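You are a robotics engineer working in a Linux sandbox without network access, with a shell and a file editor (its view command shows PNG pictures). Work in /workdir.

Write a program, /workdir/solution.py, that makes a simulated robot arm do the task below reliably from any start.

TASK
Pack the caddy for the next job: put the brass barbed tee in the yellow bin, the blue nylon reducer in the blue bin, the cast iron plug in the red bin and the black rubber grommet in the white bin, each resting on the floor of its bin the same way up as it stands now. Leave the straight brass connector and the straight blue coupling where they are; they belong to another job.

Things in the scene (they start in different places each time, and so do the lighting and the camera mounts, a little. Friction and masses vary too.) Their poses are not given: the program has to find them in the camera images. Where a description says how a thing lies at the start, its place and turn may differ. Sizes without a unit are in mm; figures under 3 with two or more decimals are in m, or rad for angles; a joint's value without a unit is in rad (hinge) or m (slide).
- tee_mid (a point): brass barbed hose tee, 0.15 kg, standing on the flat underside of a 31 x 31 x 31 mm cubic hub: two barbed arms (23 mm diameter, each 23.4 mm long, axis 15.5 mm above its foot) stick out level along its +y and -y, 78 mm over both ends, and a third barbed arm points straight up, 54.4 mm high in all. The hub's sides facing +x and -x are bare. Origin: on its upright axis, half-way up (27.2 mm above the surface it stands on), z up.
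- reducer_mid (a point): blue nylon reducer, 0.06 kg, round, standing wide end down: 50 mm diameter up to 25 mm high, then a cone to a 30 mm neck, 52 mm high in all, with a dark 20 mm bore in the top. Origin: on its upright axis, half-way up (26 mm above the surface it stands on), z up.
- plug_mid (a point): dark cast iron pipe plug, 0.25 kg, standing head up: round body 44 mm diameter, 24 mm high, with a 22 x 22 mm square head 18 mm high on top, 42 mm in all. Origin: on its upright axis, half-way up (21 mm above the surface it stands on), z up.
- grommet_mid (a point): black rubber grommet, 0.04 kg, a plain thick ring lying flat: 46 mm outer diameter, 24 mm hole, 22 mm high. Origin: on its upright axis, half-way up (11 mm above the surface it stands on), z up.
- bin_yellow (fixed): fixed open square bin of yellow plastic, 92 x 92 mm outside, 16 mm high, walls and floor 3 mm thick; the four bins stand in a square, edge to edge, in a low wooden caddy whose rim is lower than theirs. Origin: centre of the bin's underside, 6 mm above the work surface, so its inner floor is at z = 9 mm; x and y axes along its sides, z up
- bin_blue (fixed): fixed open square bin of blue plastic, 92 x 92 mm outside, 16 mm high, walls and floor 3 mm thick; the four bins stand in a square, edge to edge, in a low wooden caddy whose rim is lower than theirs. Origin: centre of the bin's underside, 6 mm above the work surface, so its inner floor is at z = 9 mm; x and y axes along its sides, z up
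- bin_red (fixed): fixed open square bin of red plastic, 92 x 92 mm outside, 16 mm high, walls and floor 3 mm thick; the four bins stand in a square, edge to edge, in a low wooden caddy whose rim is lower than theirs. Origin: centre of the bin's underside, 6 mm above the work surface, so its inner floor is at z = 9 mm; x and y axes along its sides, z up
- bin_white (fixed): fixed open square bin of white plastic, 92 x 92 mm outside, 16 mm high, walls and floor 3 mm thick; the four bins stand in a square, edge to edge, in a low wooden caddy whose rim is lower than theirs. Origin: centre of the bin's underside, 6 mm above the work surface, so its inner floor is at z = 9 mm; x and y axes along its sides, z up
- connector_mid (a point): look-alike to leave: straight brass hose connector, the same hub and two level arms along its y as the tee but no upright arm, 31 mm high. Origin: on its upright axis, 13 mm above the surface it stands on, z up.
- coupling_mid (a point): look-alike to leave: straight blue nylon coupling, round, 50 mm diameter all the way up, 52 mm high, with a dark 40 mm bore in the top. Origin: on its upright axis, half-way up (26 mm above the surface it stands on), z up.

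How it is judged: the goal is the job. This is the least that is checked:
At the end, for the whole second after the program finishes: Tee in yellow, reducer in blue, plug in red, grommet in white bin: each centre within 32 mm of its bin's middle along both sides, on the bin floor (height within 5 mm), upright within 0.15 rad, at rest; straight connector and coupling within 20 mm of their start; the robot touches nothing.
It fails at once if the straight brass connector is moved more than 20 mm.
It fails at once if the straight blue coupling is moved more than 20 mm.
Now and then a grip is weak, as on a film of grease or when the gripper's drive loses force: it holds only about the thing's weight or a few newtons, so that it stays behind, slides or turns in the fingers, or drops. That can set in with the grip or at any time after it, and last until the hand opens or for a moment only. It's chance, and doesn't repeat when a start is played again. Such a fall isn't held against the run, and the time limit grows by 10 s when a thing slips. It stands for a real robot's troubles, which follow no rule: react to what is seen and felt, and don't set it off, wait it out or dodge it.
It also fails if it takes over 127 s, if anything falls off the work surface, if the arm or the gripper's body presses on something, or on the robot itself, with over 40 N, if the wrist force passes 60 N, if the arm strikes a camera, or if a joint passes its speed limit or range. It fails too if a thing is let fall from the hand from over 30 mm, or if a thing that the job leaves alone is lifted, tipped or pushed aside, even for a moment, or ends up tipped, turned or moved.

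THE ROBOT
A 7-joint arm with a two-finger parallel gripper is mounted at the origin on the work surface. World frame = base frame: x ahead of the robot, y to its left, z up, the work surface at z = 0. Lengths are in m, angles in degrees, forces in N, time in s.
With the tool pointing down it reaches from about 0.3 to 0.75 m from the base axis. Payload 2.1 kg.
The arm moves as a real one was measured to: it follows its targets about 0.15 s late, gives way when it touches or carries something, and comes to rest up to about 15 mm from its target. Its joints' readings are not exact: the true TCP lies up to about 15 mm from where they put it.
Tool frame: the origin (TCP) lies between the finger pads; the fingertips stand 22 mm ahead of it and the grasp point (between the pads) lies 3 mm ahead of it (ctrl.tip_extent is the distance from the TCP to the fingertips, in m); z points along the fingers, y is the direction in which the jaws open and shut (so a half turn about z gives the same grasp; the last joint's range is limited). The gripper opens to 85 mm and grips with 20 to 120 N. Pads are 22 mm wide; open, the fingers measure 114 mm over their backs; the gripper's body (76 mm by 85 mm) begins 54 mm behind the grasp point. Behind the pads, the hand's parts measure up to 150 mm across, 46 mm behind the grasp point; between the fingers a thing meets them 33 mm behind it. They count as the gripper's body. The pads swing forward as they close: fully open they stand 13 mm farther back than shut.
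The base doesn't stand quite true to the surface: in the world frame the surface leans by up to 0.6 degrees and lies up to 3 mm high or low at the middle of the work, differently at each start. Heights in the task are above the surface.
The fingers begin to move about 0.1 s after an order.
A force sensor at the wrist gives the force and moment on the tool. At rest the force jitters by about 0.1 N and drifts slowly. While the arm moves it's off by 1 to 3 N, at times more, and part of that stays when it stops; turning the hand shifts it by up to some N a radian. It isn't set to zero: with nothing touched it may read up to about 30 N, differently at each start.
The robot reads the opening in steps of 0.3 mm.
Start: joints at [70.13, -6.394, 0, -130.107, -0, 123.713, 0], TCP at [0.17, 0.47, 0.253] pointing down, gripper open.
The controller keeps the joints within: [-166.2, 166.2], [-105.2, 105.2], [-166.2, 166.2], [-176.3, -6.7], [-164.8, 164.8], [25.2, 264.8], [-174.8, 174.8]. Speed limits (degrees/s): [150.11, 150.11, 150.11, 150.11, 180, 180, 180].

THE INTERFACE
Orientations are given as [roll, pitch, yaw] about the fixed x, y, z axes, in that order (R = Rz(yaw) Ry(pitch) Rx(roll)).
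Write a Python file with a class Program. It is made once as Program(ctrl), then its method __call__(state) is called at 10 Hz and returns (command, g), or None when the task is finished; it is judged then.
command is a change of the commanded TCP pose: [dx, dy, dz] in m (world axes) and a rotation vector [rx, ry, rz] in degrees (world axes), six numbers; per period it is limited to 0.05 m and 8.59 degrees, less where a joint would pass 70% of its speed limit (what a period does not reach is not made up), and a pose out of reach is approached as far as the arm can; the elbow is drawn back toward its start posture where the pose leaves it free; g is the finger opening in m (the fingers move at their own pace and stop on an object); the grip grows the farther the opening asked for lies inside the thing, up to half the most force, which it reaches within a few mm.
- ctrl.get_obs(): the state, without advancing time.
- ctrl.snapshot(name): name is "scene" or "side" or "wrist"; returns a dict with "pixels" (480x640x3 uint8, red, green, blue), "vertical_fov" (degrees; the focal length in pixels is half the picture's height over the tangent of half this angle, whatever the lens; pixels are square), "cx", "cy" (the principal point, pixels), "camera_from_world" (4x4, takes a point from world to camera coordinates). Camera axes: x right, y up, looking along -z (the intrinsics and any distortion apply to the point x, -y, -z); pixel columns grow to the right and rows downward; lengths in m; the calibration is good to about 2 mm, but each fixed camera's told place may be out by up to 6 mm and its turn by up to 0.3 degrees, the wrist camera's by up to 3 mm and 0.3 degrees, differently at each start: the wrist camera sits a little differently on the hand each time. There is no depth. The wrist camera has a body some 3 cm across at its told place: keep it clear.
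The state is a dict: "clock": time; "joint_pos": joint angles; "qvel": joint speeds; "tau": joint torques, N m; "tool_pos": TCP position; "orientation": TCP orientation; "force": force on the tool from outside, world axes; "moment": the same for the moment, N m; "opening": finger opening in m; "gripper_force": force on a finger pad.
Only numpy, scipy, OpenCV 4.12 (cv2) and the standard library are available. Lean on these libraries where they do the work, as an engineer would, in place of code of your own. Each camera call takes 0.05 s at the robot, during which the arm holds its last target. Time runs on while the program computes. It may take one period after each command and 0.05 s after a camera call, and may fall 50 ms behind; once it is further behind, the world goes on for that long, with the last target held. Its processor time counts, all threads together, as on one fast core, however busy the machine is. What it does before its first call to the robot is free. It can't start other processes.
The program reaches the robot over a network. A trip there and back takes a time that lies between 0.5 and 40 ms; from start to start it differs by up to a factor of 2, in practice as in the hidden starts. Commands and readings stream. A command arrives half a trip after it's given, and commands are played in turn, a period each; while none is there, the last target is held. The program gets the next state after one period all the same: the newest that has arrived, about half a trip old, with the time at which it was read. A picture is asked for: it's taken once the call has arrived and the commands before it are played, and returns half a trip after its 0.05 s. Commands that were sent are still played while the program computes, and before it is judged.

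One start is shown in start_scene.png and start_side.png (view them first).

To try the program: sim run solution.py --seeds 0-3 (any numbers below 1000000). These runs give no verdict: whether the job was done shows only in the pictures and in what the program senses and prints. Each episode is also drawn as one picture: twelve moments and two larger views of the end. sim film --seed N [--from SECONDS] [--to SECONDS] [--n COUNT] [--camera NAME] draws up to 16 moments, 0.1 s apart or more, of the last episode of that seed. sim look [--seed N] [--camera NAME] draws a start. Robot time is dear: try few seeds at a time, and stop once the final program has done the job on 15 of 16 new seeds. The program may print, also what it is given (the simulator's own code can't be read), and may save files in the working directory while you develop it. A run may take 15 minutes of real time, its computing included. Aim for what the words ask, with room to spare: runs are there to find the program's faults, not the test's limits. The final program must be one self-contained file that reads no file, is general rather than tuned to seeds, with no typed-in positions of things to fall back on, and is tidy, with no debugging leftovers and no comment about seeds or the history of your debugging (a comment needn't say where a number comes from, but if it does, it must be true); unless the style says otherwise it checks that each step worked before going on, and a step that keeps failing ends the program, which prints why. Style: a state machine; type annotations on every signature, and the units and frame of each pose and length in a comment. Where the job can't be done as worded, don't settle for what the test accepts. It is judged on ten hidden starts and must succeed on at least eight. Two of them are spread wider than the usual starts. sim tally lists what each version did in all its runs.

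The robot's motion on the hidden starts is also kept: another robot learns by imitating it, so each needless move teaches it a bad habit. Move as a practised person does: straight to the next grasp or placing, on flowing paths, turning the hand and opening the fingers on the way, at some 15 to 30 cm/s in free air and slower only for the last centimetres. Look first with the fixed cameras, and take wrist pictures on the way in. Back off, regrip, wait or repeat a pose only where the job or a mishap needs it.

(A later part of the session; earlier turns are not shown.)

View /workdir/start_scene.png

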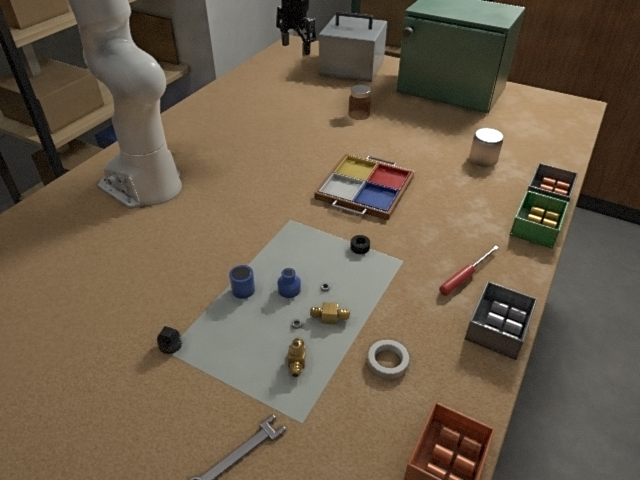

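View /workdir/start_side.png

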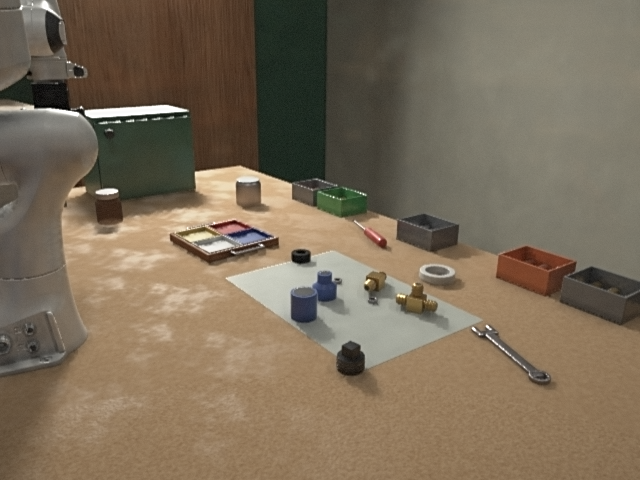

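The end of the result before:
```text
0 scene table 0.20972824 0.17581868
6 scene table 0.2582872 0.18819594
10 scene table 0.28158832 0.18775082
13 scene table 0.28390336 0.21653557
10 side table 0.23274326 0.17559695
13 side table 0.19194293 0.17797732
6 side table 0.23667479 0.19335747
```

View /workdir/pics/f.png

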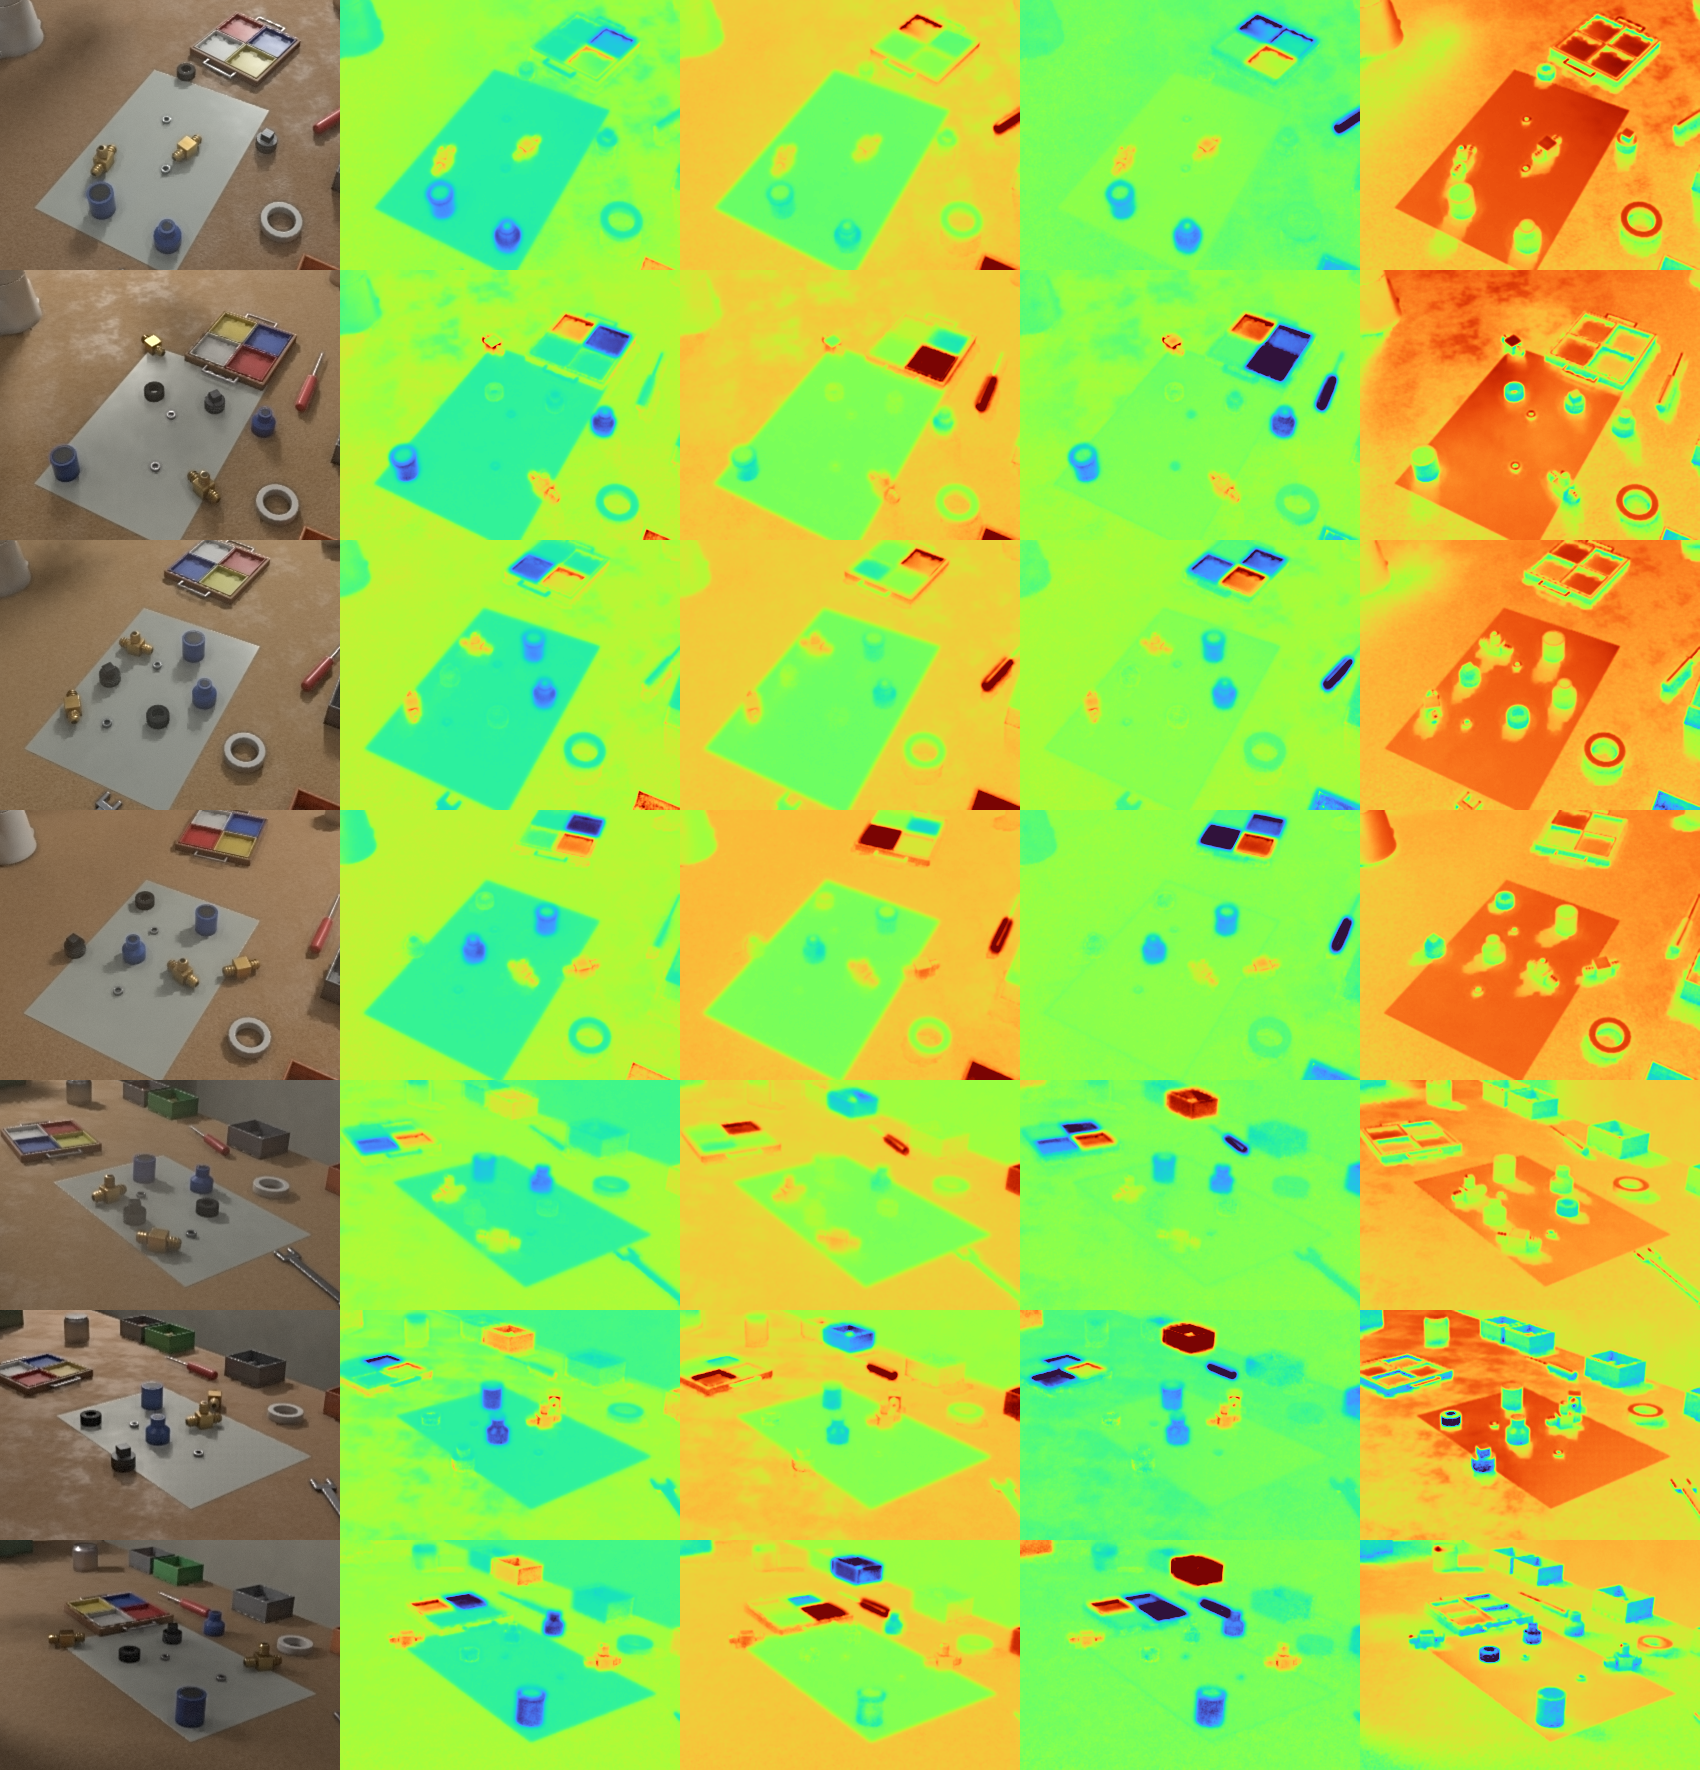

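```bash
cd /workdir; cat > dev/tour.py <<'E'
import numpy as np, pickle, time, os, cv2
from scipy.spatial.transform import Rotation as R
def plane(s,u,v,z):
    T=np.linalg.inv(s['camera_from_world']);f=240/np.tan(np.radians(s['vertical_fov'])/2)
    d=T[:3,:3]@[(u-s['cx'])/f,-(v-s['cy'])/f,-1];return T[:3,3]+d*(z-T[2,3])/d[2]
class Program:
    def __init__(s, ctrl):
        s.c=ctrl; s.log=[]; s.pics=[]
        s.sc=ctrl.snapshot('scene'); s.gen=s.run()
    def go(s,p,yaw,v=.25,every=0,hold=0):
        p=np.array(p,float);p0=s.p.copy();y0=s.yaw
        n=int(max(np.linalg.norm(p-p0)/v*1.5,abs(yaw-y0)/60*1.5,.4)*10)
        for i in range(1,n+1+hold):
            t=min(i/n,1);t=t*t*(3-2*t);q=p0+(p-p0)*t;y=y0+(yaw-y0)*t
            if every and i%every==0 and (i<=n or i>n+hold-every): s.snap()
            c=np.r_[q-s.p,0,0,y-s.yaw];s.p=q;s.yaw=y
            yield c,s.g
    def snap(s):
        a=s.c.get_obs();w=s.c.snapshot('wrist');w['before']=a;w['obs']=s.c.get_obs();s.pics.append(w)
    def run(s):
        s.p=np.array(s.st['tool_pos']);s.yaw=s.st['orientation'][2];s.g=.085
        px=[(375,187),(316,211),(396,281),(297,377),(234,298)]
        P=[plane(s.sc,u,v,.02) for u,v in px]
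        yield from s.go([*P[0][:2],.15],20,every=5,hold=8)
        for k,(p,yaw) in enumerate(zip(P[1:],(0,-40,10,60))):
            s.g=(.085,.07,.055,.031)[k]
            yield from s.go([*p[:2],.16],yaw,every=4)
            yield from s.go([*p[:2],.10],yaw,v=.1,every=3,hold=9)
        for d in ([.004,0,0],[0,.004,0],[0,0,.004],[-.008,0,0],[0,-.008,0],[0,0,-.008]):
            yield from s.go(s.p+d,s.yaw,hold=3)
        s.g=0
        yield from s.go(s.p+[0,0,.05],s.yaw,hold=3);s.snap()
        pickle.dump((s.sc,s.log,s.pics),open('/workdir/data/tour.pkl','wb'))
    def __call__(s,st):
        s.st=st
        r=next(s.gen,None)
        s.log.append((dict(st),s.p.copy(),s.yaw,s.g))
        return r
E
time sim run dev/tour.py --seeds 0; cat > dev/tv.py <<'E'
import pickle,cv2,numpy as np
sc,log,pics=pickle.load(open('data/tour.pkl','rb'))
np.set_printoptions(precision=1,suppress=True,linewidth=200)
for st,p,y,g in log: print('%.2f'%st['clock'],p*1e3,(st['tool_pos']-p)*1e3,'%.1f'%y,np.array(st['orientation'])-[0,0,y],st['force'],'%.1f'%(st['opening']*1e3))
print(len(pics))
for w in pics: print(w['before']['clock'],w['obs']['clock'])
ims=[w['pixels'][...,::-1] for w in pics]
sel=ims[3::max(1,len(ims)//12)][:12]
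cv2.imwrite('pics/w.png',np.vstack([np.hstack(sel[i:i+3]) for i in (0,3,6,9)]))
E
python3 dev/tv.py
```

View /workdir/pics/w.png

```text
seed 0: ran (25.69 s)
  peaks (forces smoothed over 0.04 s; joint_speed as a share of its limit): {'wrist_N': 2.78, 'joint_speed': 0.39}
seed 0 drawn, picture: /workdir/pics/film_17_0.png
1 run
0.07 [171.4 469.2 250.6] [-1.5  0.9  0.4] 69.9 [-180.     0.3    0.2] [ 2.6  4.9 -8.1] 85.4
0.17 [175.8 466.5 249.4] [-5.9  3.6  1.6] 69.3 [180.    0.3   0.8] [ 2.6  4.9 -8. ] 85.4
0.27 [182.7 462.3 247.5] [-12.8   7.9   3.5] 68.4 [-180.     0.3    1.7] [ 2.5  4.7 -8.1] 85.1
0.37 [192.1 456.5 245. ] [-21.4  13.3   6. ] 67.2 [-180.     0.3    2.9] [ 1.7  5.5 -7.8] 85.1
0.47 [203.7 449.4 241.9] [-28.6  18.1   8.4] 65.6 [-180.     0.3    3.9] [ 1.7  5.3 -8. ] 85.1
0.64 [217.1 441.2 238.2] [-27.3  16.8   8.1] 63.8 [-179.9    0.8    3.7] [ 3.4  5.2 -8.2] 85.1
0.74 [232.3 431.9 234.1] [-36.7  21.9  10.6] 61.8 [-179.8    1.1    4.9] [ 0.9  5.  -8.1] 85.1
0.84 [249.  421.6 229.6] [-44.4  26.3  12.5] 59.5 [-179.8    1.2    5.9] [ 1.5  5.  -7.9] 85.1
0.94 [266.9 410.7 224.8] [-48.   28.4  13.6] 57.1 [-179.7    1.3    6.3] [ 1.7  4.3 -8.8] 85.1
1.04 [285.9 399.  219.7] [-49.9  29.2  14.5] 54.6 [-179.7    1.3    6.6] [ 2.9  5.6 -7.6] 85.1
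1.22 [305.7 386.9 214.4] [-41.2  22.8  12.6] 51.9 [-179.6    1.2    5.4] [ 5.7  3.7 -9.3] 85.1
1.32 [326.  374.5 208.9] [-52.7  29.9  15.5] 49.2 [-179.6    1.2    6.9] [ 0.9  5.6 -8.4] 85.1
1.42 [346.6 361.8 203.3] [-59.6  34.2  17.5] 46.5 [-179.6    1.1    7.8] [ 1.1  5.7 -8.8] 85.1
1.52 [367.4 349.1 197.7] [-59.5  33.5  18. ] 43.7 [-179.7    1.     7.8] [ 3.4  6.2 -8.2] 85.1
1.62 [388.1 336.4 192.1] [-58.   30.8  17.1] 40.9 [-179.7    0.9    7.5] [ 3.1  5.6 -7.3] 85.1
1.79 [408.4 323.9 186.6] [-46.1  19.7  11.7] 38.2 [-180.     0.7    5.8] [ 4.5  3.1 -9.1] 85.1
1.89 [428.2 311.8 181.3] [-55.9  26.3  14. ] 35.5 [179.9   0.6   7.3] [ 3.1  5.5 -7.9] 85.1
1.99 [447.1 300.2 176.2] [-60.1  29.3  16.4] 33.0 [179.7   0.4   8. ] [ 2.4  6.  -7.6] 85.1
2.09 [465.1 289.2 171.3] [-57.   25.7  17. ] 30.6 [179.4   0.3   7.7] [ 3.4  4.8 -8. ] 85.1
2.19 [481.8 279.  166.8] [-52.4  20.9  16.1] 28.4 [179.2   0.3   7. ] [ 3.1  4.1 -8.3] 85.1
2.37 [496.9 269.7 162.7] [-37.9  12.2  10.8] 26.3 [179.1   0.4   4.9] [ 4.8  2.8 -8.8] 85.1
2.47 [510.4 261.4 159.1] [-42.6  17.3  10.7] 24.5 [179.1   0.5   5.6] [ 3.   5.2 -8.2] 85.1
2.57 [522.  254.4 156. ] [-42.9  18.7  11.3] 23.0 [179.2   0.4   5.6] [ 3.   4.8 -7.6] 85.1
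2.67 [531.3 248.6 153.5] [-37.4  14.1  11.1] 21.7 [179.2   0.3   4.8] [ 3.7  4.3 -8.2] 85.1
2.77 [538.3 244.3 151.6] [-30.1   8.2   9.4] 20.8 [179.2   0.3   3.8] [ 5.   4.9 -9. ] 85.1
2.94 [542.7 241.7 150.4] [-16.2   0.8   4.3] 20.2 [179.1   0.3   2.2] [ 5.4  3.6 -8.4] 85.1
3.04 [544.2 240.7 150. ] [-13.    0.7   2.5] 20.0 [179.1   0.2   2. ] [ 3.6  4.3 -7.9] 85.1
3.14 [544.2 240.7 150. ] [-8.4 -0.8  1.6] 20.0 [179.1   0.1   1.6] [ 3.7  4.1 -8.1] 85.1
3.24 [544.2 240.7 150. ] [-4.2 -3.4  1. ] 20.0 [179.1   0.1   1.2] [ 4.3  3.6 -7.9] 85.1
3.34 [544.2 240.7 150. ] [-2.1 -4.5  0.4] 20.0 [179.2   0.    1. ] [ 4.1  3.4 -8.3] 85.1
3.44 [544.2 240.7 150. ] [-2.2 -3.7  0. ] 20.0 [179.3   0.1   1. ] [ 3.6  3.8 -8. ] 85.1
3.54 [544.2 240.7 150. ] [-2.6 -2.3 -0.1] 20.0 [179.5   0.1   1.1] [ 3.8  4.  -8.5] 85.1
3.64 [544.2 240.7 150. ] [-2.7 -1.7 -0.2] 20.0 [179.6   0.1   1.1] [ 3.7  3.8 -8.5] 85.1
3.74 [544.2 240.7 150. ] [-2.7 -1.6 -0.3] 20.0 [179.7   0.1   1.1] [ 3.7  3.7 -8.3] 85.1
3.84 [544.2 240.7 150. ] [-2.6 -1.5 -0.4] 20.0 [179.8   0.1   1.1] [ 3.9  3.7 -8.2] 85.1
4.02 [541.7 236.5 150.3] [-0.2  3.3 -0.9] 19.4 [-180.     0.1    1.6] [ 3.6  4.1 -8.1] 85.1
4.12 [534.9 224.9 151. ] [ 6.6 15.1 -1.7] 17.9 [-179.9    0.1    3.1] [ 3.9  3.7 -8.1] 85.1
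4.22 [524.9 207.8 152.2] [16.7 31.8 -2.9] 15.7 [-179.8    0.1    5.2] [ 4.   4.1 -7.8] 85.1
4.32 [512.7 187.1 153.5] [29.6 48.6 -5. ] 13.0 [-179.8    0.2    7.2] [ 4.3  5.1 -7.8] 85.1
4.49 [499.4 164.5 155. ] [ 34.7  49.  -10.2] 10.0 [-179.8    1.3    7.6] [ 4.1  3.2 -9.3] 85.1
4.59 [486.2 141.9 156.5] [ 41.2  60.  -10.1] 7.0 [-179.8    1.7    9.1] [ 5.1  4.8 -8.9] 85.1
4.69 [474.  121.2 157.8] [43.5 63.4 -9.9] 4.3 [-179.9    2.     9.5] [ 3.8  3.7 -7.6] 85.1
4.79 [464.  104.1 159. ] [41.1 56.3 -9.8] 2.1 [179.9   2.2   9. ] [ 4.1  3.7 -8.8] 85.1
4.97 [457.2  92.5 159.7] [25.  28.4 -6.6] 0.6 [180.    2.2   5.9] [ 3.8  0.6 -8. ] 85.1
5.07 [454.7  88.3 160. ] [18.4 24.2 -3.8] 0.0 [-179.8    1.9    5. ] [ 4.3  3.2 -8.8] 85.1
5.17 [454.7  88.3 157.9] [10.1 15.  -1. ] 0.0 [-179.9    1.9    3.3] [ 3.3  2.5 -9.1] 85.1
5.27 [454.7  88.3 152.4] [3.9 4.8 4.5] 0.0 [-179.9    1.8    2. ] [ 4.4  1.8 -8.3] 85.1
5.37 [454.7  88.3 144.4] [ 0.8 -0.5 12.9] 0.0 [-179.8    1.7    1.3] [ 3.8  2.5 -7.8] 85.1
5.54 [454.7  88.3 135. ] [-1.4  0.2 19.5] 0.0 [-179.7    1.3    1.1] [ 4.1  3.3 -8.1] 85.1
5.64 [454.7  88.3 125. ] [-2.6  1.1 26.9] 0.0 [-179.7    1.2    1.1] [ 3.7  3.4 -7.6] 85.1
5.74 [454.7  88.3 115.6] [-3.3  0.5 30.5] 0.0 [-179.8    1.1    1.1] [ 4.5  2.9 -6.7] 85.1
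5.92 [454.7  88.3 107.6] [-4.1 -1.4 21.5] 0.0 [179.7   1.1   1.1] [ 4.3  2.7 -8.4] 85.1
6.02 [454.7  88.3 102.1] [-3.3 -1.6 20. ] 0.0 [179.5   1.1   1.1] [ 4.1  3.5 -7.8] 85.1
6.12 [454.7  88.3 100. ] [-2.6 -1.8 15.5] 0.0 [179.3   1.    1.1] [ 4.1  3.5 -7.9] 85.1
6.29 [454.7  88.3 100. ] [-2.7 -2.2  3.9] 0.0 [179.2   1.    1. ] [ 3.7  2.8 -8.3] 85.1
6.39 [454.7  88.3 100. ] [-2.4 -2.2  0.8] 0.0 [179.1   1.    1. ] [ 4.2  3.1 -8.4] 85.1
6.49 [454.7  88.3 100. ] [-2.1 -2.1  0.1] 0.0 [179.2   1.    1. ] [ 4.   3.3 -8.3] 85.1
6.59 [454.7  88.3 100. ] [-1.9 -2.   0.2] 0.0 [179.2   0.9   1. ] [ 4.1  3.3 -8.1] 85.1
6.69 [454.7  88.3 100. ] [-1.9 -2.   0.2] 0.0 [179.2   0.9   1. ] [ 4.1  3.3 -7.9] 85.1
6.79 [454.7  88.3 100. ] [-1.9 -2.   0.1] 0.0 [179.2   0.9   1. ] [ 4.1  3.3 -8. ] 85.1
6.89 [454.7  88.3 100. ] [-1.9 -1.9  0.1] 0.0 [179.3   0.9   1. ] [ 4.1  3.2 -7.8] 85.1
6.99 [454.7  88.3 100. ] [-1.9 -1.9  0.1] 0.0 [179.3   0.9   1. ] [ 4.2  3.4 -7.9] 85.1
7.09 [454.7  88.3 100. ] [-1.9 -1.8  0.1] 0.0 [179.3   0.9   1. ] [ 3.9  3.4 -8.1] 85.1
7.27 [457.2  87.1 100.6] [-4.4 -0.5 -0.5] -0.4 [179.3   0.9   1.4] [ 3.8  3.4 -8.1] 85.1
7.37 [464.4  83.6 102.3] [-11.6   2.9  -2.3] -1.5 [179.3   0.9   2.5] [ 4.   3.4 -8.1] 85.1
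7.47 [475.6  78.2 104.9] [-22.5   8.   -4.8] -3.3 [179.4   0.9   4.2] [ 4.   3.5 -8.1] 76.3
7.57 [490.2  71.3 108.4] [-35.2  13.   -7.3] -5.6 [179.4   0.7   6.2] [ 3.6  3.9 -9. ] 70.2
7.74 [507.6  62.9 112.5] [-37.6  13.7  -4.7] -8.3 [179.6  -0.5   7.3] [ 4.5  3.1 -7.2] 69.8
7.84 [527.2  53.5 117.1] [-48.7  19.5  -7.4] -11.4 [179.7  -0.9   9.2] [ 3.6  3.7 -8.1] 69.8
7.94 [548.3  43.4 122.1] [-56.2  24.8  -9.2] -14.8 [179.9  -1.7  10.6] [ 2.7  4.  -7.5] 69.8
8.04 [570.3  32.9 127.4] [-60.2  26.9  -9.4] -18.2 [-180.    -2.1   11.5] [ 3.2  3.6 -8.7] 69.8
8.22 [592.7  22.2 132.6] [-48.6  19.3  -6. ] -21.8 [-179.9   -2.2   10.2] [ 5.3  2.1 -6.6] 69.8
8.32 [614.7  11.6 137.9] [-58.5  24.4 -10.5] -25.2 [-179.9   -2.    11.5] [ 3.   2.6 -8.6] 69.8
8.42 [635.9   1.5 142.9] [-62.7  27.7 -11.5] -28.6 [-179.8   -2.2   12. ] [ 2.7  3.1 -8. ] 69.8
8.52 [655.4  -7.9 147.5] [-60.7  25.9  -8.9] -31.7 [-179.7   -2.4   11.7] [ 2.9  3.8 -7.9] 69.8
8.69 [672.8 -16.2 151.6] [-42.6  14.5  -3.8] -34.4 [-179.6   -2.3    9.1] [ 5.7  0.5 -6.9] 69.8
8.79 [687.4 -23.2 155.1] [-45.7  17.   -7.9] -36.7 [-179.7   -2.     9.3] [ 4.2  2.5 -8.9] 69.8
8.89 [698.6 -28.6 157.7] [-42.4  17.3  -7.9] -38.5 [-179.7   -2.     8.6] [ 3.1  1.8 -8.7] 69.8
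8.99 [705.8 -32.  159.4] [-33.3  12.7  -4.2] -39.6 [-179.6   -2.1    7.1] [ 3.6  1.1 -6.7] 69.8
9.17 [708.3 -33.2 160. ] [-13.8   1.1   0.2] -40.0 [-179.6   -2.     4.1] [ 5.2  0.9 -7.6] 69.8
9.27 [708.3 -33.2 157.9] [-8.  -0.9  0.8] -40.0 [-179.8   -1.8    3.1] [ 4.3  1.8 -8.3] 69.8
9.37 [708.3 -33.2 152.4] [-3.1 -1.7  6.1] -40.0 [-179.9   -1.7    2.2] [ 4.2  2.1 -8.3] 69.8
9.47 [708.3 -33.2 144.4] [-0.1 -2.4 14.2] -40.0 [-180.    -1.7    1.8] [ 4.2  1.5 -7.7] 69.8
9.64 [708.3 -33.2 135. ] [-0.4 -2.  18.3] -40.0 [180.   -1.2   1.5] [ 4.8  1.1 -7.9] 69.8
9.74 [708.3 -33.2 125. ] [-1.5 -1.7 24.1] -40.0 [179.9  -0.9   1.4] [ 3.9  1.8 -7.7] 69.8
9.84 [708.3 -33.2 115.6] [-3.1 -1.1 27.2] -40.0 [179.7  -0.4   1.4] [ 4.   2.1 -7. ] 69.8
10.02 [708.3 -33.2 107.6] [-6.1 -0.6 18.8] -40.0 [179.2   0.5   1.3] [ 3.5  2.5 -9.7] 69.8
10.12 [708.3 -33.2 102.1] [-5.9 -0.7 17.8] -40.0 [179.2   0.6   1.3] [ 4.6  1.8 -8.5] 69.8
10.22 [708.3 -33.2 100. ] [-5.5 -0.3 13.8] -40.0 [179.3   0.7   1.2] [ 3.3  2.1 -7.9] 69.8
10.39 [708.3 -33.2 100. ] [-4.9  0.2  2.3] -40.0 [179.4   0.8   1.2] [ 3.9  2.1 -9.1] 69.8
10.49 [708.3 -33.2 100. ] [-4.6  0.2 -0.5] -40.0 [179.5   0.8   1.2] [ 4.   1.7 -8.5] 69.8
10.59 [708.3 -33.2 100. ] [-4.3  0.6 -0.8] -40.0 [179.6   0.8   1.1] [ 4.1  2.  -7.8] 69.8
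10.69 [708.3 -33.2 100. ] [-4.1  0.8 -0.8] -40.0 [179.7   0.8   1.1] [ 4.   1.8 -7.9] 69.8
10.79 [708.3 -33.2 100. ] [-4.1  0.8 -1. ] -40.0 [179.7   0.8   1.1] [ 3.7  1.7 -8. ] 69.8
10.89 [708.3 -33.2 100. ] [-4.   0.8 -1.1] -40.0 [179.7   0.8   1.1] [ 3.9  1.8 -7.7] 69.8
10.99 [708.3 -33.2 100. ] [-4.   0.8 -1.2] -40.0 [179.8   0.8   1.1] [ 3.8  2.  -8.1] 69.8
11.09 [708.3 -33.2 100. ] [-4.   0.8 -1.3] -40.0 [179.8   0.8   1.1] [ 3.9  1.9 -8. ] 69.8
11.19 [708.3 -33.2 100. ] [-4.   0.8 -1.4] -40.0 [179.8   0.8   1.1] [ 3.7  1.9 -8.1] 69.8
11.37 [707.7 -35.9 100.5] [-3.3  3.5 -2. ] -39.6 [179.8   0.8   0.6] [ 3.6  1.8 -8.1] 69.8
11.47 [705.8 -43.4 102.1] [-1.4 10.9 -3.6] -38.3 [179.8   0.8  -0.7] [ 3.7  1.8 -8.3] 69.8
11.57 [702.9 -55.1 104.4] [ 1.5 22.  -5.9] -36.3 [179.7   0.8  -2.6] [ 3.7  2.3 -8.2] 60.7
11.67 [699.1 -70.6 107.6] [ 5.1 33.7 -9.1] -33.7 [179.6   0.7  -5.2] [ 3.9  2.1 -7.8] 54.9
11.84 [694.6 -89.  111.3] [  8.9  35.  -11.8] -30.6 [179.4   0.5  -7.5] [ 3.5  0.4 -8. ] 54.9
11.94 [ 689.4 -109.9  115.6] [ 13.8  46.5 -14.3] -27.0 [179.5   0.4  -9.9] [ 4.8  2.4 -8.6] 54.9
12.04 [ 683.8 -132.6  120.2] [ 19.   55.4 -15.9] -23.2 [179.5   0.1 -11.5] [ 3.9  3.  -8.8] 54.9
12.14 [ 677.9 -156.6  125. ] [ 22.7  58.7 -16.9] -19.1 [179.5  -0.1 -12.7] [ 5.2  2.6 -8.8] 54.9
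12.32 [ 671.9 -181.1  130. ] [ 20.6  42.9 -14.4] -15.0 [179.9  -0.3 -11.7] [ 4.  -0.1 -8.1] 54.9
12.42 [ 665.8 -205.7  135. ] [ 23.1  55.3 -16.2] -10.9 [-180.    -0.3  -13.3] [ 3.2  4.5 -8.2] 54.9
12.52 [ 659.9 -229.6  139.8] [ 25.3  63.  -17.5] -6.8 [179.9  -0.5 -13.8] [ 4.1  5.8 -8.6] 54.9
12.62 [ 654.3 -252.3  144.4] [ 25.5  60.2 -17.3] -3.0 [179.7  -0.9 -13.8] [ 3.9  4.2 -7. ] 54.9
12.80 [ 649.2 -273.2  148.7] [ 16.5  34.8 -13.3] 0.6 [179.8  -1.2 -11. ] [ 2.5 -0.  -7.6] 54.9
12.90 [ 644.6 -291.7  152.4] [ 17.5  44.2 -14.5] 3.7 [179.9  -1.2 -11.5] [ 4.2  3.8 -8.7] 54.9
13.00 [ 640.8 -307.1  155.6] [ 17.5  47.6 -14.7] 6.3 [179.7  -1.2 -10.8] [ 4.8  3.7 -8.2] 54.9
13.10 [ 637.9 -318.9  157.9] [ 14.3  39.1 -12.5] 8.3 [179.4  -1.2  -9.5] [ 4.9  4.7 -8.7] 54.9
13.28 [ 636.1 -326.4  159.5] [ 4.7 13.7 -5.2] 9.6 [179.5  -1.2  -6.1] [ 3.1  1.  -8.2] 54.9
13.38 [ 635.4 -329.   160. ] [ 3.9 12.5 -3.9] 10.0 [179.6  -1.3  -5. ] [ 4.3  3.7 -8.6] 54.9
13.48 [ 635.4 -329.   157.9] [3.  9.2 0. ] 10.0 [179.5  -1.2  -3.2] [ 3.7  4.6 -8.1] 54.9
13.58 [ 635.4 -329.   152.4] [1.3 3.5 7.3] 10.0 [179.5  -1.2  -2.1] [ 4.1  3.3 -8. ] 54.9
13.68 [ 635.4 -329.   144.4] [-0.1 -0.5 15.3] 10.0 [179.5  -1.1  -1.5] [ 4.2  3.1 -7.6] 54.9
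13.87 [ 635.4 -329.   135. ] [-0.8  1.5 18.1] 10.0 [179.9  -0.8  -1.2] [ 3.6  3.7 -8.1] 54.9
13.97 [ 635.4 -329.   125. ] [-1.4  2.7 23.8] 10.0 [-179.9   -0.5   -1.1] [ 3.5  3.7 -6.8] 54.9
14.07 [ 635.4 -329.   115.6] [-2.8  3.5 27.1] 10.0 [-179.6   -0.1   -1.1] [ 4.3  4.2 -6.8] 54.9
14.25 [ 635.4 -329.   107.6] [-4.8  4.5 18.2] 10.0 [-179.1    0.5   -1.1] [ 4.4  3.4 -9. ] 54.9
14.35 [ 635.4 -329.   102.1] [-4.5  4.4 17.6] 10.0 [-179.1    0.6   -1.1] [ 4.3  3.6 -7.9] 54.9
14.45 [ 635.4 -329.   100. ] [-4.1  4.2 13.9] 10.0 [-179.1    0.6   -1.1] [ 4.   3.7 -7.9] 54.9
14.63 [ 635.4 -329.   100. ] [-3.6  4.   2. ] 10.0 [-179.     0.6   -1.1] [ 4.2  3.2 -8.9] 54.9
14.73 [ 635.4 -329.   100. ] [-3.4  3.8 -0.6] 10.0 [-179.1    0.5   -1.1] [ 4.   3.5 -8.3] 54.9
14.83 [ 635.4 -329.   100. ] [-3.1  3.7 -0.7] 10.0 [-179.1    0.5   -1.1] [ 4.   3.5 -8. ] 54.9
14.93 [ 635.4 -329.   100. ] [-3.   3.7 -0.6] 10.0 [-179.1    0.5   -1.1] [ 4.1  3.5 -8.1] 54.9
15.03 [ 635.4 -329.   100. ] [-3.   3.7 -0.6] 10.0 [-179.1    0.5   -1.1] [ 4.1  3.5 -8. ] 54.9
15.13 [ 635.4 -329.   100. ] [-3.   3.7 -0.6] 10.0 [-179.1    0.5   -1. ] [ 4.   3.6 -7.9] 54.9
15.23 [ 635.4 -329.   100. ] [-3.   3.6 -0.6] 10.0 [-179.1    0.5   -1. ] [ 4.1  3.3 -8. ] 54.9
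15.33 [ 635.4 -329.   100. ] [-3.   3.7 -0.6] 10.0 [-179.1    0.5   -1. ] [ 4.1  3.5 -7.9] 54.9
15.43 [ 635.4 -329.   100. ] [-3.   3.7 -0.6] 10.0 [-179.1    0.5   -1. ] [ 4.   3.5 -7.9] 54.9
15.62 [ 632.5 -327.6  100.9] [-0.   2.2 -1.5] 10.7 [-179.1    0.5   -1.7] [ 4.1  3.3 -7.9] 54.9
15.72 [ 624.2 -323.5  103.3] [ 8.2 -1.9 -3.9] 12.8 [-179.1    0.5   -3.8] [ 4.1  3.5 -7.9] 54.9
15.82 [ 611.5 -317.3  107.1] [20.9 -8.1 -7.7] 15.9 [-179.1    0.5   -6.7] [ 4.   3.4 -8. ] 45.4
15.92 [ 595.3 -309.3  111.9] [ 36.8 -15.9 -12.7] 19.9 [-179.1    0.5   -9.8] [ 4.9  3.5 -8.3] 31.5
16.10 [ 576.4 -300.   117.5] [ 45.6 -21.3 -18. ] 24.6 [-178.9    0.7  -11.1] [ 4.2  3.7 -8.6] 30.8
16.20 [ 555.7 -289.8  123.6] [ 58.7 -28.4 -21. ] 29.7 [-178.9    0.8  -14.2] [ 4.8  2.7 -8.9] 30.8
16.30 [ 534.2 -279.2  130. ] [ 68.  -33.1 -23.7] 35.0 [-178.7    0.8  -16.2] [ 5.2  2.5 -8.6] 30.8
16.40 [ 512.6 -268.6  136.4] [ 72.1 -35.2 -25. ] 40.3 [-178.4    0.8  -17.2] [ 3.2  2.6 -7.6] 30.8
16.58 [ 492.  -258.4  142.5] [ 55.3 -26.8 -18.1] 45.4 [-177.9    0.6  -14.3] [ 1.7  4.8 -8.4] 30.8
16.68 [ 473.1 -249.1  148.1] [ 59.6 -28.3 -17.8] 50.1 [-178.     0.5  -15.7] [ 3.   4.4 -7.2] 30.8
16.78 [ 456.8 -241.2  152.9] [ 58.9 -27.3 -19.4] 54.1 [-177.8    0.4  -15.2] [ 3.7  4.7 -7.8] 30.8
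16.88 [ 444.1 -234.9  156.7] [ 51.9 -24.4 -19.4] 57.2 [-177.6    0.4  -13.5] [ 4.8  4.1 -8.1] 30.8
17.07 [ 435.9 -230.8  159.1] [ 27.1 -14.1 -10.6] 59.3 [-177.8    0.5   -8.2] [ 1.8  4.  -7.8] 30.8
17.17 [ 432.9 -229.4  160. ] [ 20.3 -10.7  -6.7] 60.0 [-178.1    0.6   -6.5] [ 3.2  5.1 -6.8] 30.8
17.27 [ 432.9 -229.4  157.9] [11.  -6.2 -2.9] 60.0 [-178.1    0.7   -4. ] [ 2.9  4.5 -7.4] 30.8
17.37 [ 432.9 -229.4  152.4] [ 3.5 -2.7  3.7] 60.0 [-178.1    0.7   -2.1] [ 2.6  4.9 -8.6] 30.8
17.47 [ 432.9 -229.4  144.4] [-0.2 -0.9 12.7] 60.0 [-178.2    0.7   -1.1] [ 2.7  4.7 -8.1] 30.8
17.65 [ 432.9 -229.4  135. ] [-2.4  0.3 18.8] 60.0 [-178.5    0.7   -0.7] [ 2.8  5.  -8.8] 30.8
17.75 [ 432.9 -229.4  125. ] [-3.1  0.8 26.2] 60.0 [-178.6    0.7   -0.6] [ 2.7  4.9 -7.5] 30.8
17.85 [ 432.9 -229.4  115.6] [-3.7  1.4 29.8] 60.0 [-178.7    0.6   -0.6] [ 3.3  5.3 -7.6] 30.8
18.03 [ 432.9 -229.4  107.6] [-4.3  2.5 19.8] 60.0 [-178.6    0.4   -0.6] [ 2.2  4.9 -8.7] 30.8
18.13 [ 432.9 -229.4  102.1] [-3.5  2.2 18.8] 60.0 [-178.6    0.3   -0.6] [ 2.3  4.8 -8.1] 30.8
18.23 [ 432.9 -229.4  100. ] [-3.1  1.8 14.7] 60.0 [-178.6    0.2   -0.7] [ 2.5  3.9 -8. ] 30.8
18.42 [ 432.9 -229.4  100. ] [-3.3  1.8  2.9] 60.0 [-178.6    0.1   -0.8] [ 2.5  4.9 -8. ] 30.8
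18.52 [ 432.9 -229.4  100. ] [-3.1  1.6  0.1] 60.0 [-178.6    0.    -0.8] [ 2.7  4.7 -8.2] 30.8
18.62 [ 432.9 -229.4  100. ] [-2.9  1.4 -0.4] 60.0 [-178.7    0.    -0.8] [ 2.7  5.  -7.7] 30.8
18.72 [ 432.9 -229.4  100. ] [-2.7  1.3 -0.3] 60.0 [-178.7    0.    -0.8] [ 2.8  4.9 -8. ] 30.8
18.82 [ 432.9 -229.4  100. ] [-2.7  1.3 -0.3] 60.0 [-178.7    0.    -0.8] [ 2.8  5.1 -7.9] 30.8
18.92 [ 432.9 -229.4  100. ] [-2.7  1.3 -0.3] 60.0 [-178.7    0.1   -0.8] [ 2.9  4.9 -8. ] 30.8
19.02 [ 432.9 -229.4  100. ] [-2.7  1.2 -0.4] 60.0 [-178.7    0.1   -0.8] [ 2.9  4.7 -8. ] 30.8
19.12 [ 432.9 -229.4  100. ] [-2.7  1.2 -0.4] 60.0 [-178.7    0.1   -0.8] [ 2.9  4.8 -7.8] 30.8
19.22 [ 432.9 -229.4  100. ] [-2.7  1.2 -0.4] 60.0 [-178.7    0.1   -0.8] [ 2.9  5.  -8. ] 30.8
19.40 [ 433.6 -229.4  100. ] [-3.4  1.1 -0.4] 60.0 [-178.7    0.1   -0.8] [ 2.8  4.7 -8.1] 30.8
19.50 [ 434.9 -229.4  100. ] [-4.8  1.1 -0.4] 60.0 [-178.7    0.2   -0.8] [ 2.8  4.9 -8. ] 30.8
19.60 [ 436.3 -229.4  100. ] [-6.1  1.1 -0.4] 60.0 [-178.7    0.2   -0.8] [ 3.  5. -8.] 30.8
19.70 [ 436.9 -229.4  100. ] [-6.4  1.2 -0.3] 60.0 [-178.8    0.2   -0.7] [ 2.9  4.8 -8.1] 30.8
19.80 [ 436.9 -229.4  100. ] [-5.9  1.7 -0.2] 60.0 [-178.8    0.2   -0.6] [ 2.7  5.  -8. ] 30.8
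19.90 [ 436.9 -229.4  100. ] [-5.3  2.1 -0.2] 60.0 [-178.9    0.2   -0.6] [ 2.5  4.8 -8. ] 30.8
20.00 [ 436.9 -229.4  100. ] [-5.1  2.3 -0.1] 60.0 [-178.9    0.2   -0.5] [ 2.9  4.9 -7.9] 30.8
20.10 [ 436.9 -228.8  100. ] [-5.2  1.5 -0.1] 60.0 [-178.9    0.2   -0.5] [ 2.8  4.8 -7.9] 30.8
20.20 [ 436.9 -227.4  100. ] [-5.2 -0.  -0.1] 60.0 [-178.9    0.2   -0.5] [ 2.9  4.8 -7.8] 30.8
20.30 [ 436.9 -226.   100. ] [-5.2 -1.3 -0.1] 60.0 [-178.9    0.2   -0.5] [ 2.8  4.8 -7.8] 30.8
20.40 [ 436.9 -225.4  100. ] [-4.9 -1.4 -0.1] 60.0 [-178.9    0.2   -0.5] [ 2.7  4.6 -7.9] 30.8
20.50 [ 436.9 -225.4  100. ] [-4.4 -0.3 -0.1] 60.0 [-178.9    0.2   -0.3] [ 2.8  4.6 -8.2] 30.8
20.60 [ 436.9 -225.4  100. ] [-3.8  0.7 -0.1] 60.0 [-178.9    0.2   -0.2] [ 3.2  4.8 -8.1] 30.8
20.70 [ 436.9 -225.4  100. ] [-3.6  1.2 -0.1] 60.0 [-178.9    0.3   -0.1] [ 3.   4.9 -8.3] 30.8
20.80 [ 436.9 -225.4  100.6] [-3.7  1.  -0.8] 60.0 [-178.9    0.3   -0.1] [ 2.9  4.7 -8. ] 30.8
20.90 [ 436.9 -225.4  102. ] [-3.8  0.7 -2.2] 60.0 [-178.9    0.3   -0.2] [ 2.8  4.7 -8.2] 30.8
21.00 [ 436.9 -225.4  103.4] [-3.8  0.7 -3.5] 60.0 [-178.9    0.3   -0.2] [ 2.7  4.7 -8.1] 30.8
21.10 [ 436.9 -225.4  104. ] [-3.8  0.7 -4.2] 60.0 [-178.9    0.3   -0.1] [ 2.8  4.9 -7.9] 30.8
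21.20 [ 436.9 -225.4  104. ] [-3.8  0.7 -4.1] 60.0 [-178.9    0.3   -0.1] [ 2.8  4.9 -8. ] 30.8
21.30 [ 436.9 -225.4  104. ] [-3.4  0.5 -3.9] 60.0 [-179.     0.3   -0.1] [ 2.7  5.2 -8.2] 30.8
21.40 [ 436.9 -225.4  104. ] [-3.1  0.3 -3.6] 60.0 [-179.     0.3   -0.1] [ 2.9  5.1 -7.9] 30.8
21.50 [ 435.7 -225.4  104. ] [-1.8  0.2 -3.5] 60.0 [-179.     0.3   -0.1] [ 2.8  5.  -8.1] 30.8
21.60 [ 432.9 -225.4  104. ] [ 1.   0.2 -3.5] 60.0 [-179.     0.3   -0.1] [ 3.   4.9 -8. ] 30.8
21.70 [ 430.2 -225.4  104. ] [ 3.7  0.1 -3.5] 60.0 [-179.     0.3   -0.1] [ 2.7  4.9 -8.1] 30.8
21.80 [ 428.9 -225.4  104. ] [ 4.6 -0.5 -3.5] 60.0 [-179.     0.4   -0.2] [ 3.1  5.2 -8. ] 30.8
21.90 [ 428.9 -225.4  104. ] [ 3.9 -1.6 -3.6] 60.0 [-179.     0.4   -0.4] [ 3.   4.9 -7.7] 30.8
22.00 [ 428.9 -225.4  104. ] [ 2.6 -2.2 -4.1] 60.0 [-178.9    0.4   -0.5] [ 2.7  5.  -7.8] 30.8
22.10 [ 428.9 -225.4  104. ] [ 1.4 -2.2 -4.5] 60.0 [-178.9    0.4   -0.6] [ 2.8  4.7 -7.8] 30.8
22.20 [ 428.9 -226.6  104. ] [ 1.2 -0.8 -4.3] 60.0 [-178.9    0.4   -0.5] [ 2.9  4.9 -8.2] 30.8
22.30 [ 428.9 -229.4  104. ] [ 1.3  2.1 -4. ] 60.0 [-178.9    0.4   -0.5] [ 3.   5.1 -8.1] 30.8
22.40 [ 428.9 -232.1  104. ] [ 1.2  4.6 -3.9] 60.0 [-178.9    0.4   -0.5] [ 2.9  5.2 -8.1] 30.8
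22.50 [ 428.9 -233.4  104. ] [ 0.6  4.7 -3.9] 60.0 [-178.9    0.4   -0.6] [ 3.   5.1 -8. ] 30.8
22.60 [ 428.9 -233.4  104. ] [-0.5  2.5 -4. ] 60.0 [-178.9    0.5   -0.6] [ 2.4  5.1 -7.8] 30.8
22.70 [ 428.9 -233.4  104. ] [-1.7  0.4 -4. ] 60.0 [-178.9    0.5   -0.6] [ 2.9  4.9 -8. ] 30.8
22.80 [ 428.9 -233.4  104. ] [-2.1 -0.4 -4. ] 60.0 [-178.9    0.5   -0.6] [ 2.9  5.  -8.1] 30.8
22.90 [ 428.9 -233.4  102.8] [-2.1 -0.4 -2.7] 60.0 [-178.9    0.5   -0.6] [ 3.   5.1 -8.1] 30.8
23.00 [ 428.9 -233.4  100. ] [-2.1 -0.4  0. ] 60.0 [-178.9    0.5   -0.6] [ 3.1  5.1 -8. ] 30.8
23.10 [ 428.9 -233.4   97.2] [-2.1 -0.4  2.8] 60.0 [-178.9    0.5   -0.6] [ 3.   5.1 -8. ] 30.8
23.20 [ 428.9 -233.4   96. ] [-2.1 -0.4  4. ] 60.0 [-178.9    0.5   -0.6] [ 2.9  5.  -8. ] 30.8
23.30 [ 428.9 -233.4   96. ] [-2.3 -0.3  3.9] 60.0 [-178.9    0.5   -0.6] [ 3.1  5.1 -7.6] 30.8
23.40 [ 428.9 -233.4   96. ] [-2.9  0.   2.8] 60.0 [-178.8    0.5   -0.6] [ 2.9  4.9 -7.8] 30.8
23.50 [ 428.9 -233.4   96. ] [-3.2  0.2  1.5] 60.0 [-178.7    0.5   -0.6] [ 2.9  5.2 -8.2] 30.8
23.60 [ 428.9 -233.4  103.8] [-3.2  0.2 -7. ] 60.0 [-178.7    0.5   -0.6] [ 3.2  4.8 -8.1] 30.8
23.70 [ 428.9 -233.4  121. ] [ -3.1   0.2 -24.3] 60.0 [-178.7    0.5   -0.6] [ 2.8  4.7 -7.8] 30.8
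23.80 [ 428.9 -233.4  138.2] [ -3.    0.1 -41.3] 60.0 [-178.7    0.5   -0.6] [ 3.   4.8 -8.5] 21.4
23.90 [ 428.9 -233.4  146. ] [ -0.6  -1.3 -44.9] 60.0 [-179.3    0.5   -0.6] [  2.9   5.3 -10. ] 6.4
24.00 [ 428.9 -233.4  146. ] [  4.6  -4.3 -31.7] 60.0 [179.6   0.5  -0.6] [ 2.5  4.5 -9. ] 0.0
24.10 [ 428.9 -233.4  146. ] [  6.3  -5.6 -14. ] 60.0 [179.2   0.6  -0.6] [ 3.2  5.5 -7.5] 0.0
24.20 [ 428.9 -233.4  146. ] [ 5.2 -5.2 -1.2] 60.0 [179.    0.6  -0.6] [ 2.8  4.9 -6.6] 0.0
36
0.4667 0.5417
1.0417 1.1167
1.6167 1.6917
2.1917 2.2667
2.7667 2.8417
3.8417 3.9167
4.3167 4.3917
4.7917 4.8667
5.3667 5.4417
5.7417 5.8167
6.1167 6.1917
7.0917 7.1667
7.5667 7.6417
8.0417 8.1167
8.5167 8.5917
8.9917 9.0667
9.4667 9.5417
9.8417 9.9167
10.2167 10.2917
11.1917 11.2667
11.6667 11.7417
12.1417 12.2167
12.6167 12.7
13.1 13.1833
13.6833 13.7667
14.0667 14.15
14.45 14.5333
15.4333 15.5167
15.9167 16.0
16.4 16.4833
16.8833 16.9667
17.4667 17.55
17.85 17.9333
18.2333 18.3167
19.2167 19.3
24.3 24.3833

real	1m1.764s
user	0m0.046s
sys	0m0.017s
Traceback (most recent call last):
  File "/workdir/dev/tv.py", line 9, in <module>
    cv2.imwrite('pics/w.png',np.vstack([np.hstack(sel[i:i+3]) for i in (0,3,6,9)]))
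                             ~~~~~~~~~^^^^^^^^^^^^^^^^^^^^^^^^^^^^^^^^^^^^^^^^^^^^
ValueError: all the input array dimensions except for the concatenation axis must match exactly, but along dimension 1, the array at index 0 has size 1920 and the array at index 3 has size 1280
```

```text
The path /workdir/pics/w.png does not exist. Please provide a valid path.
```

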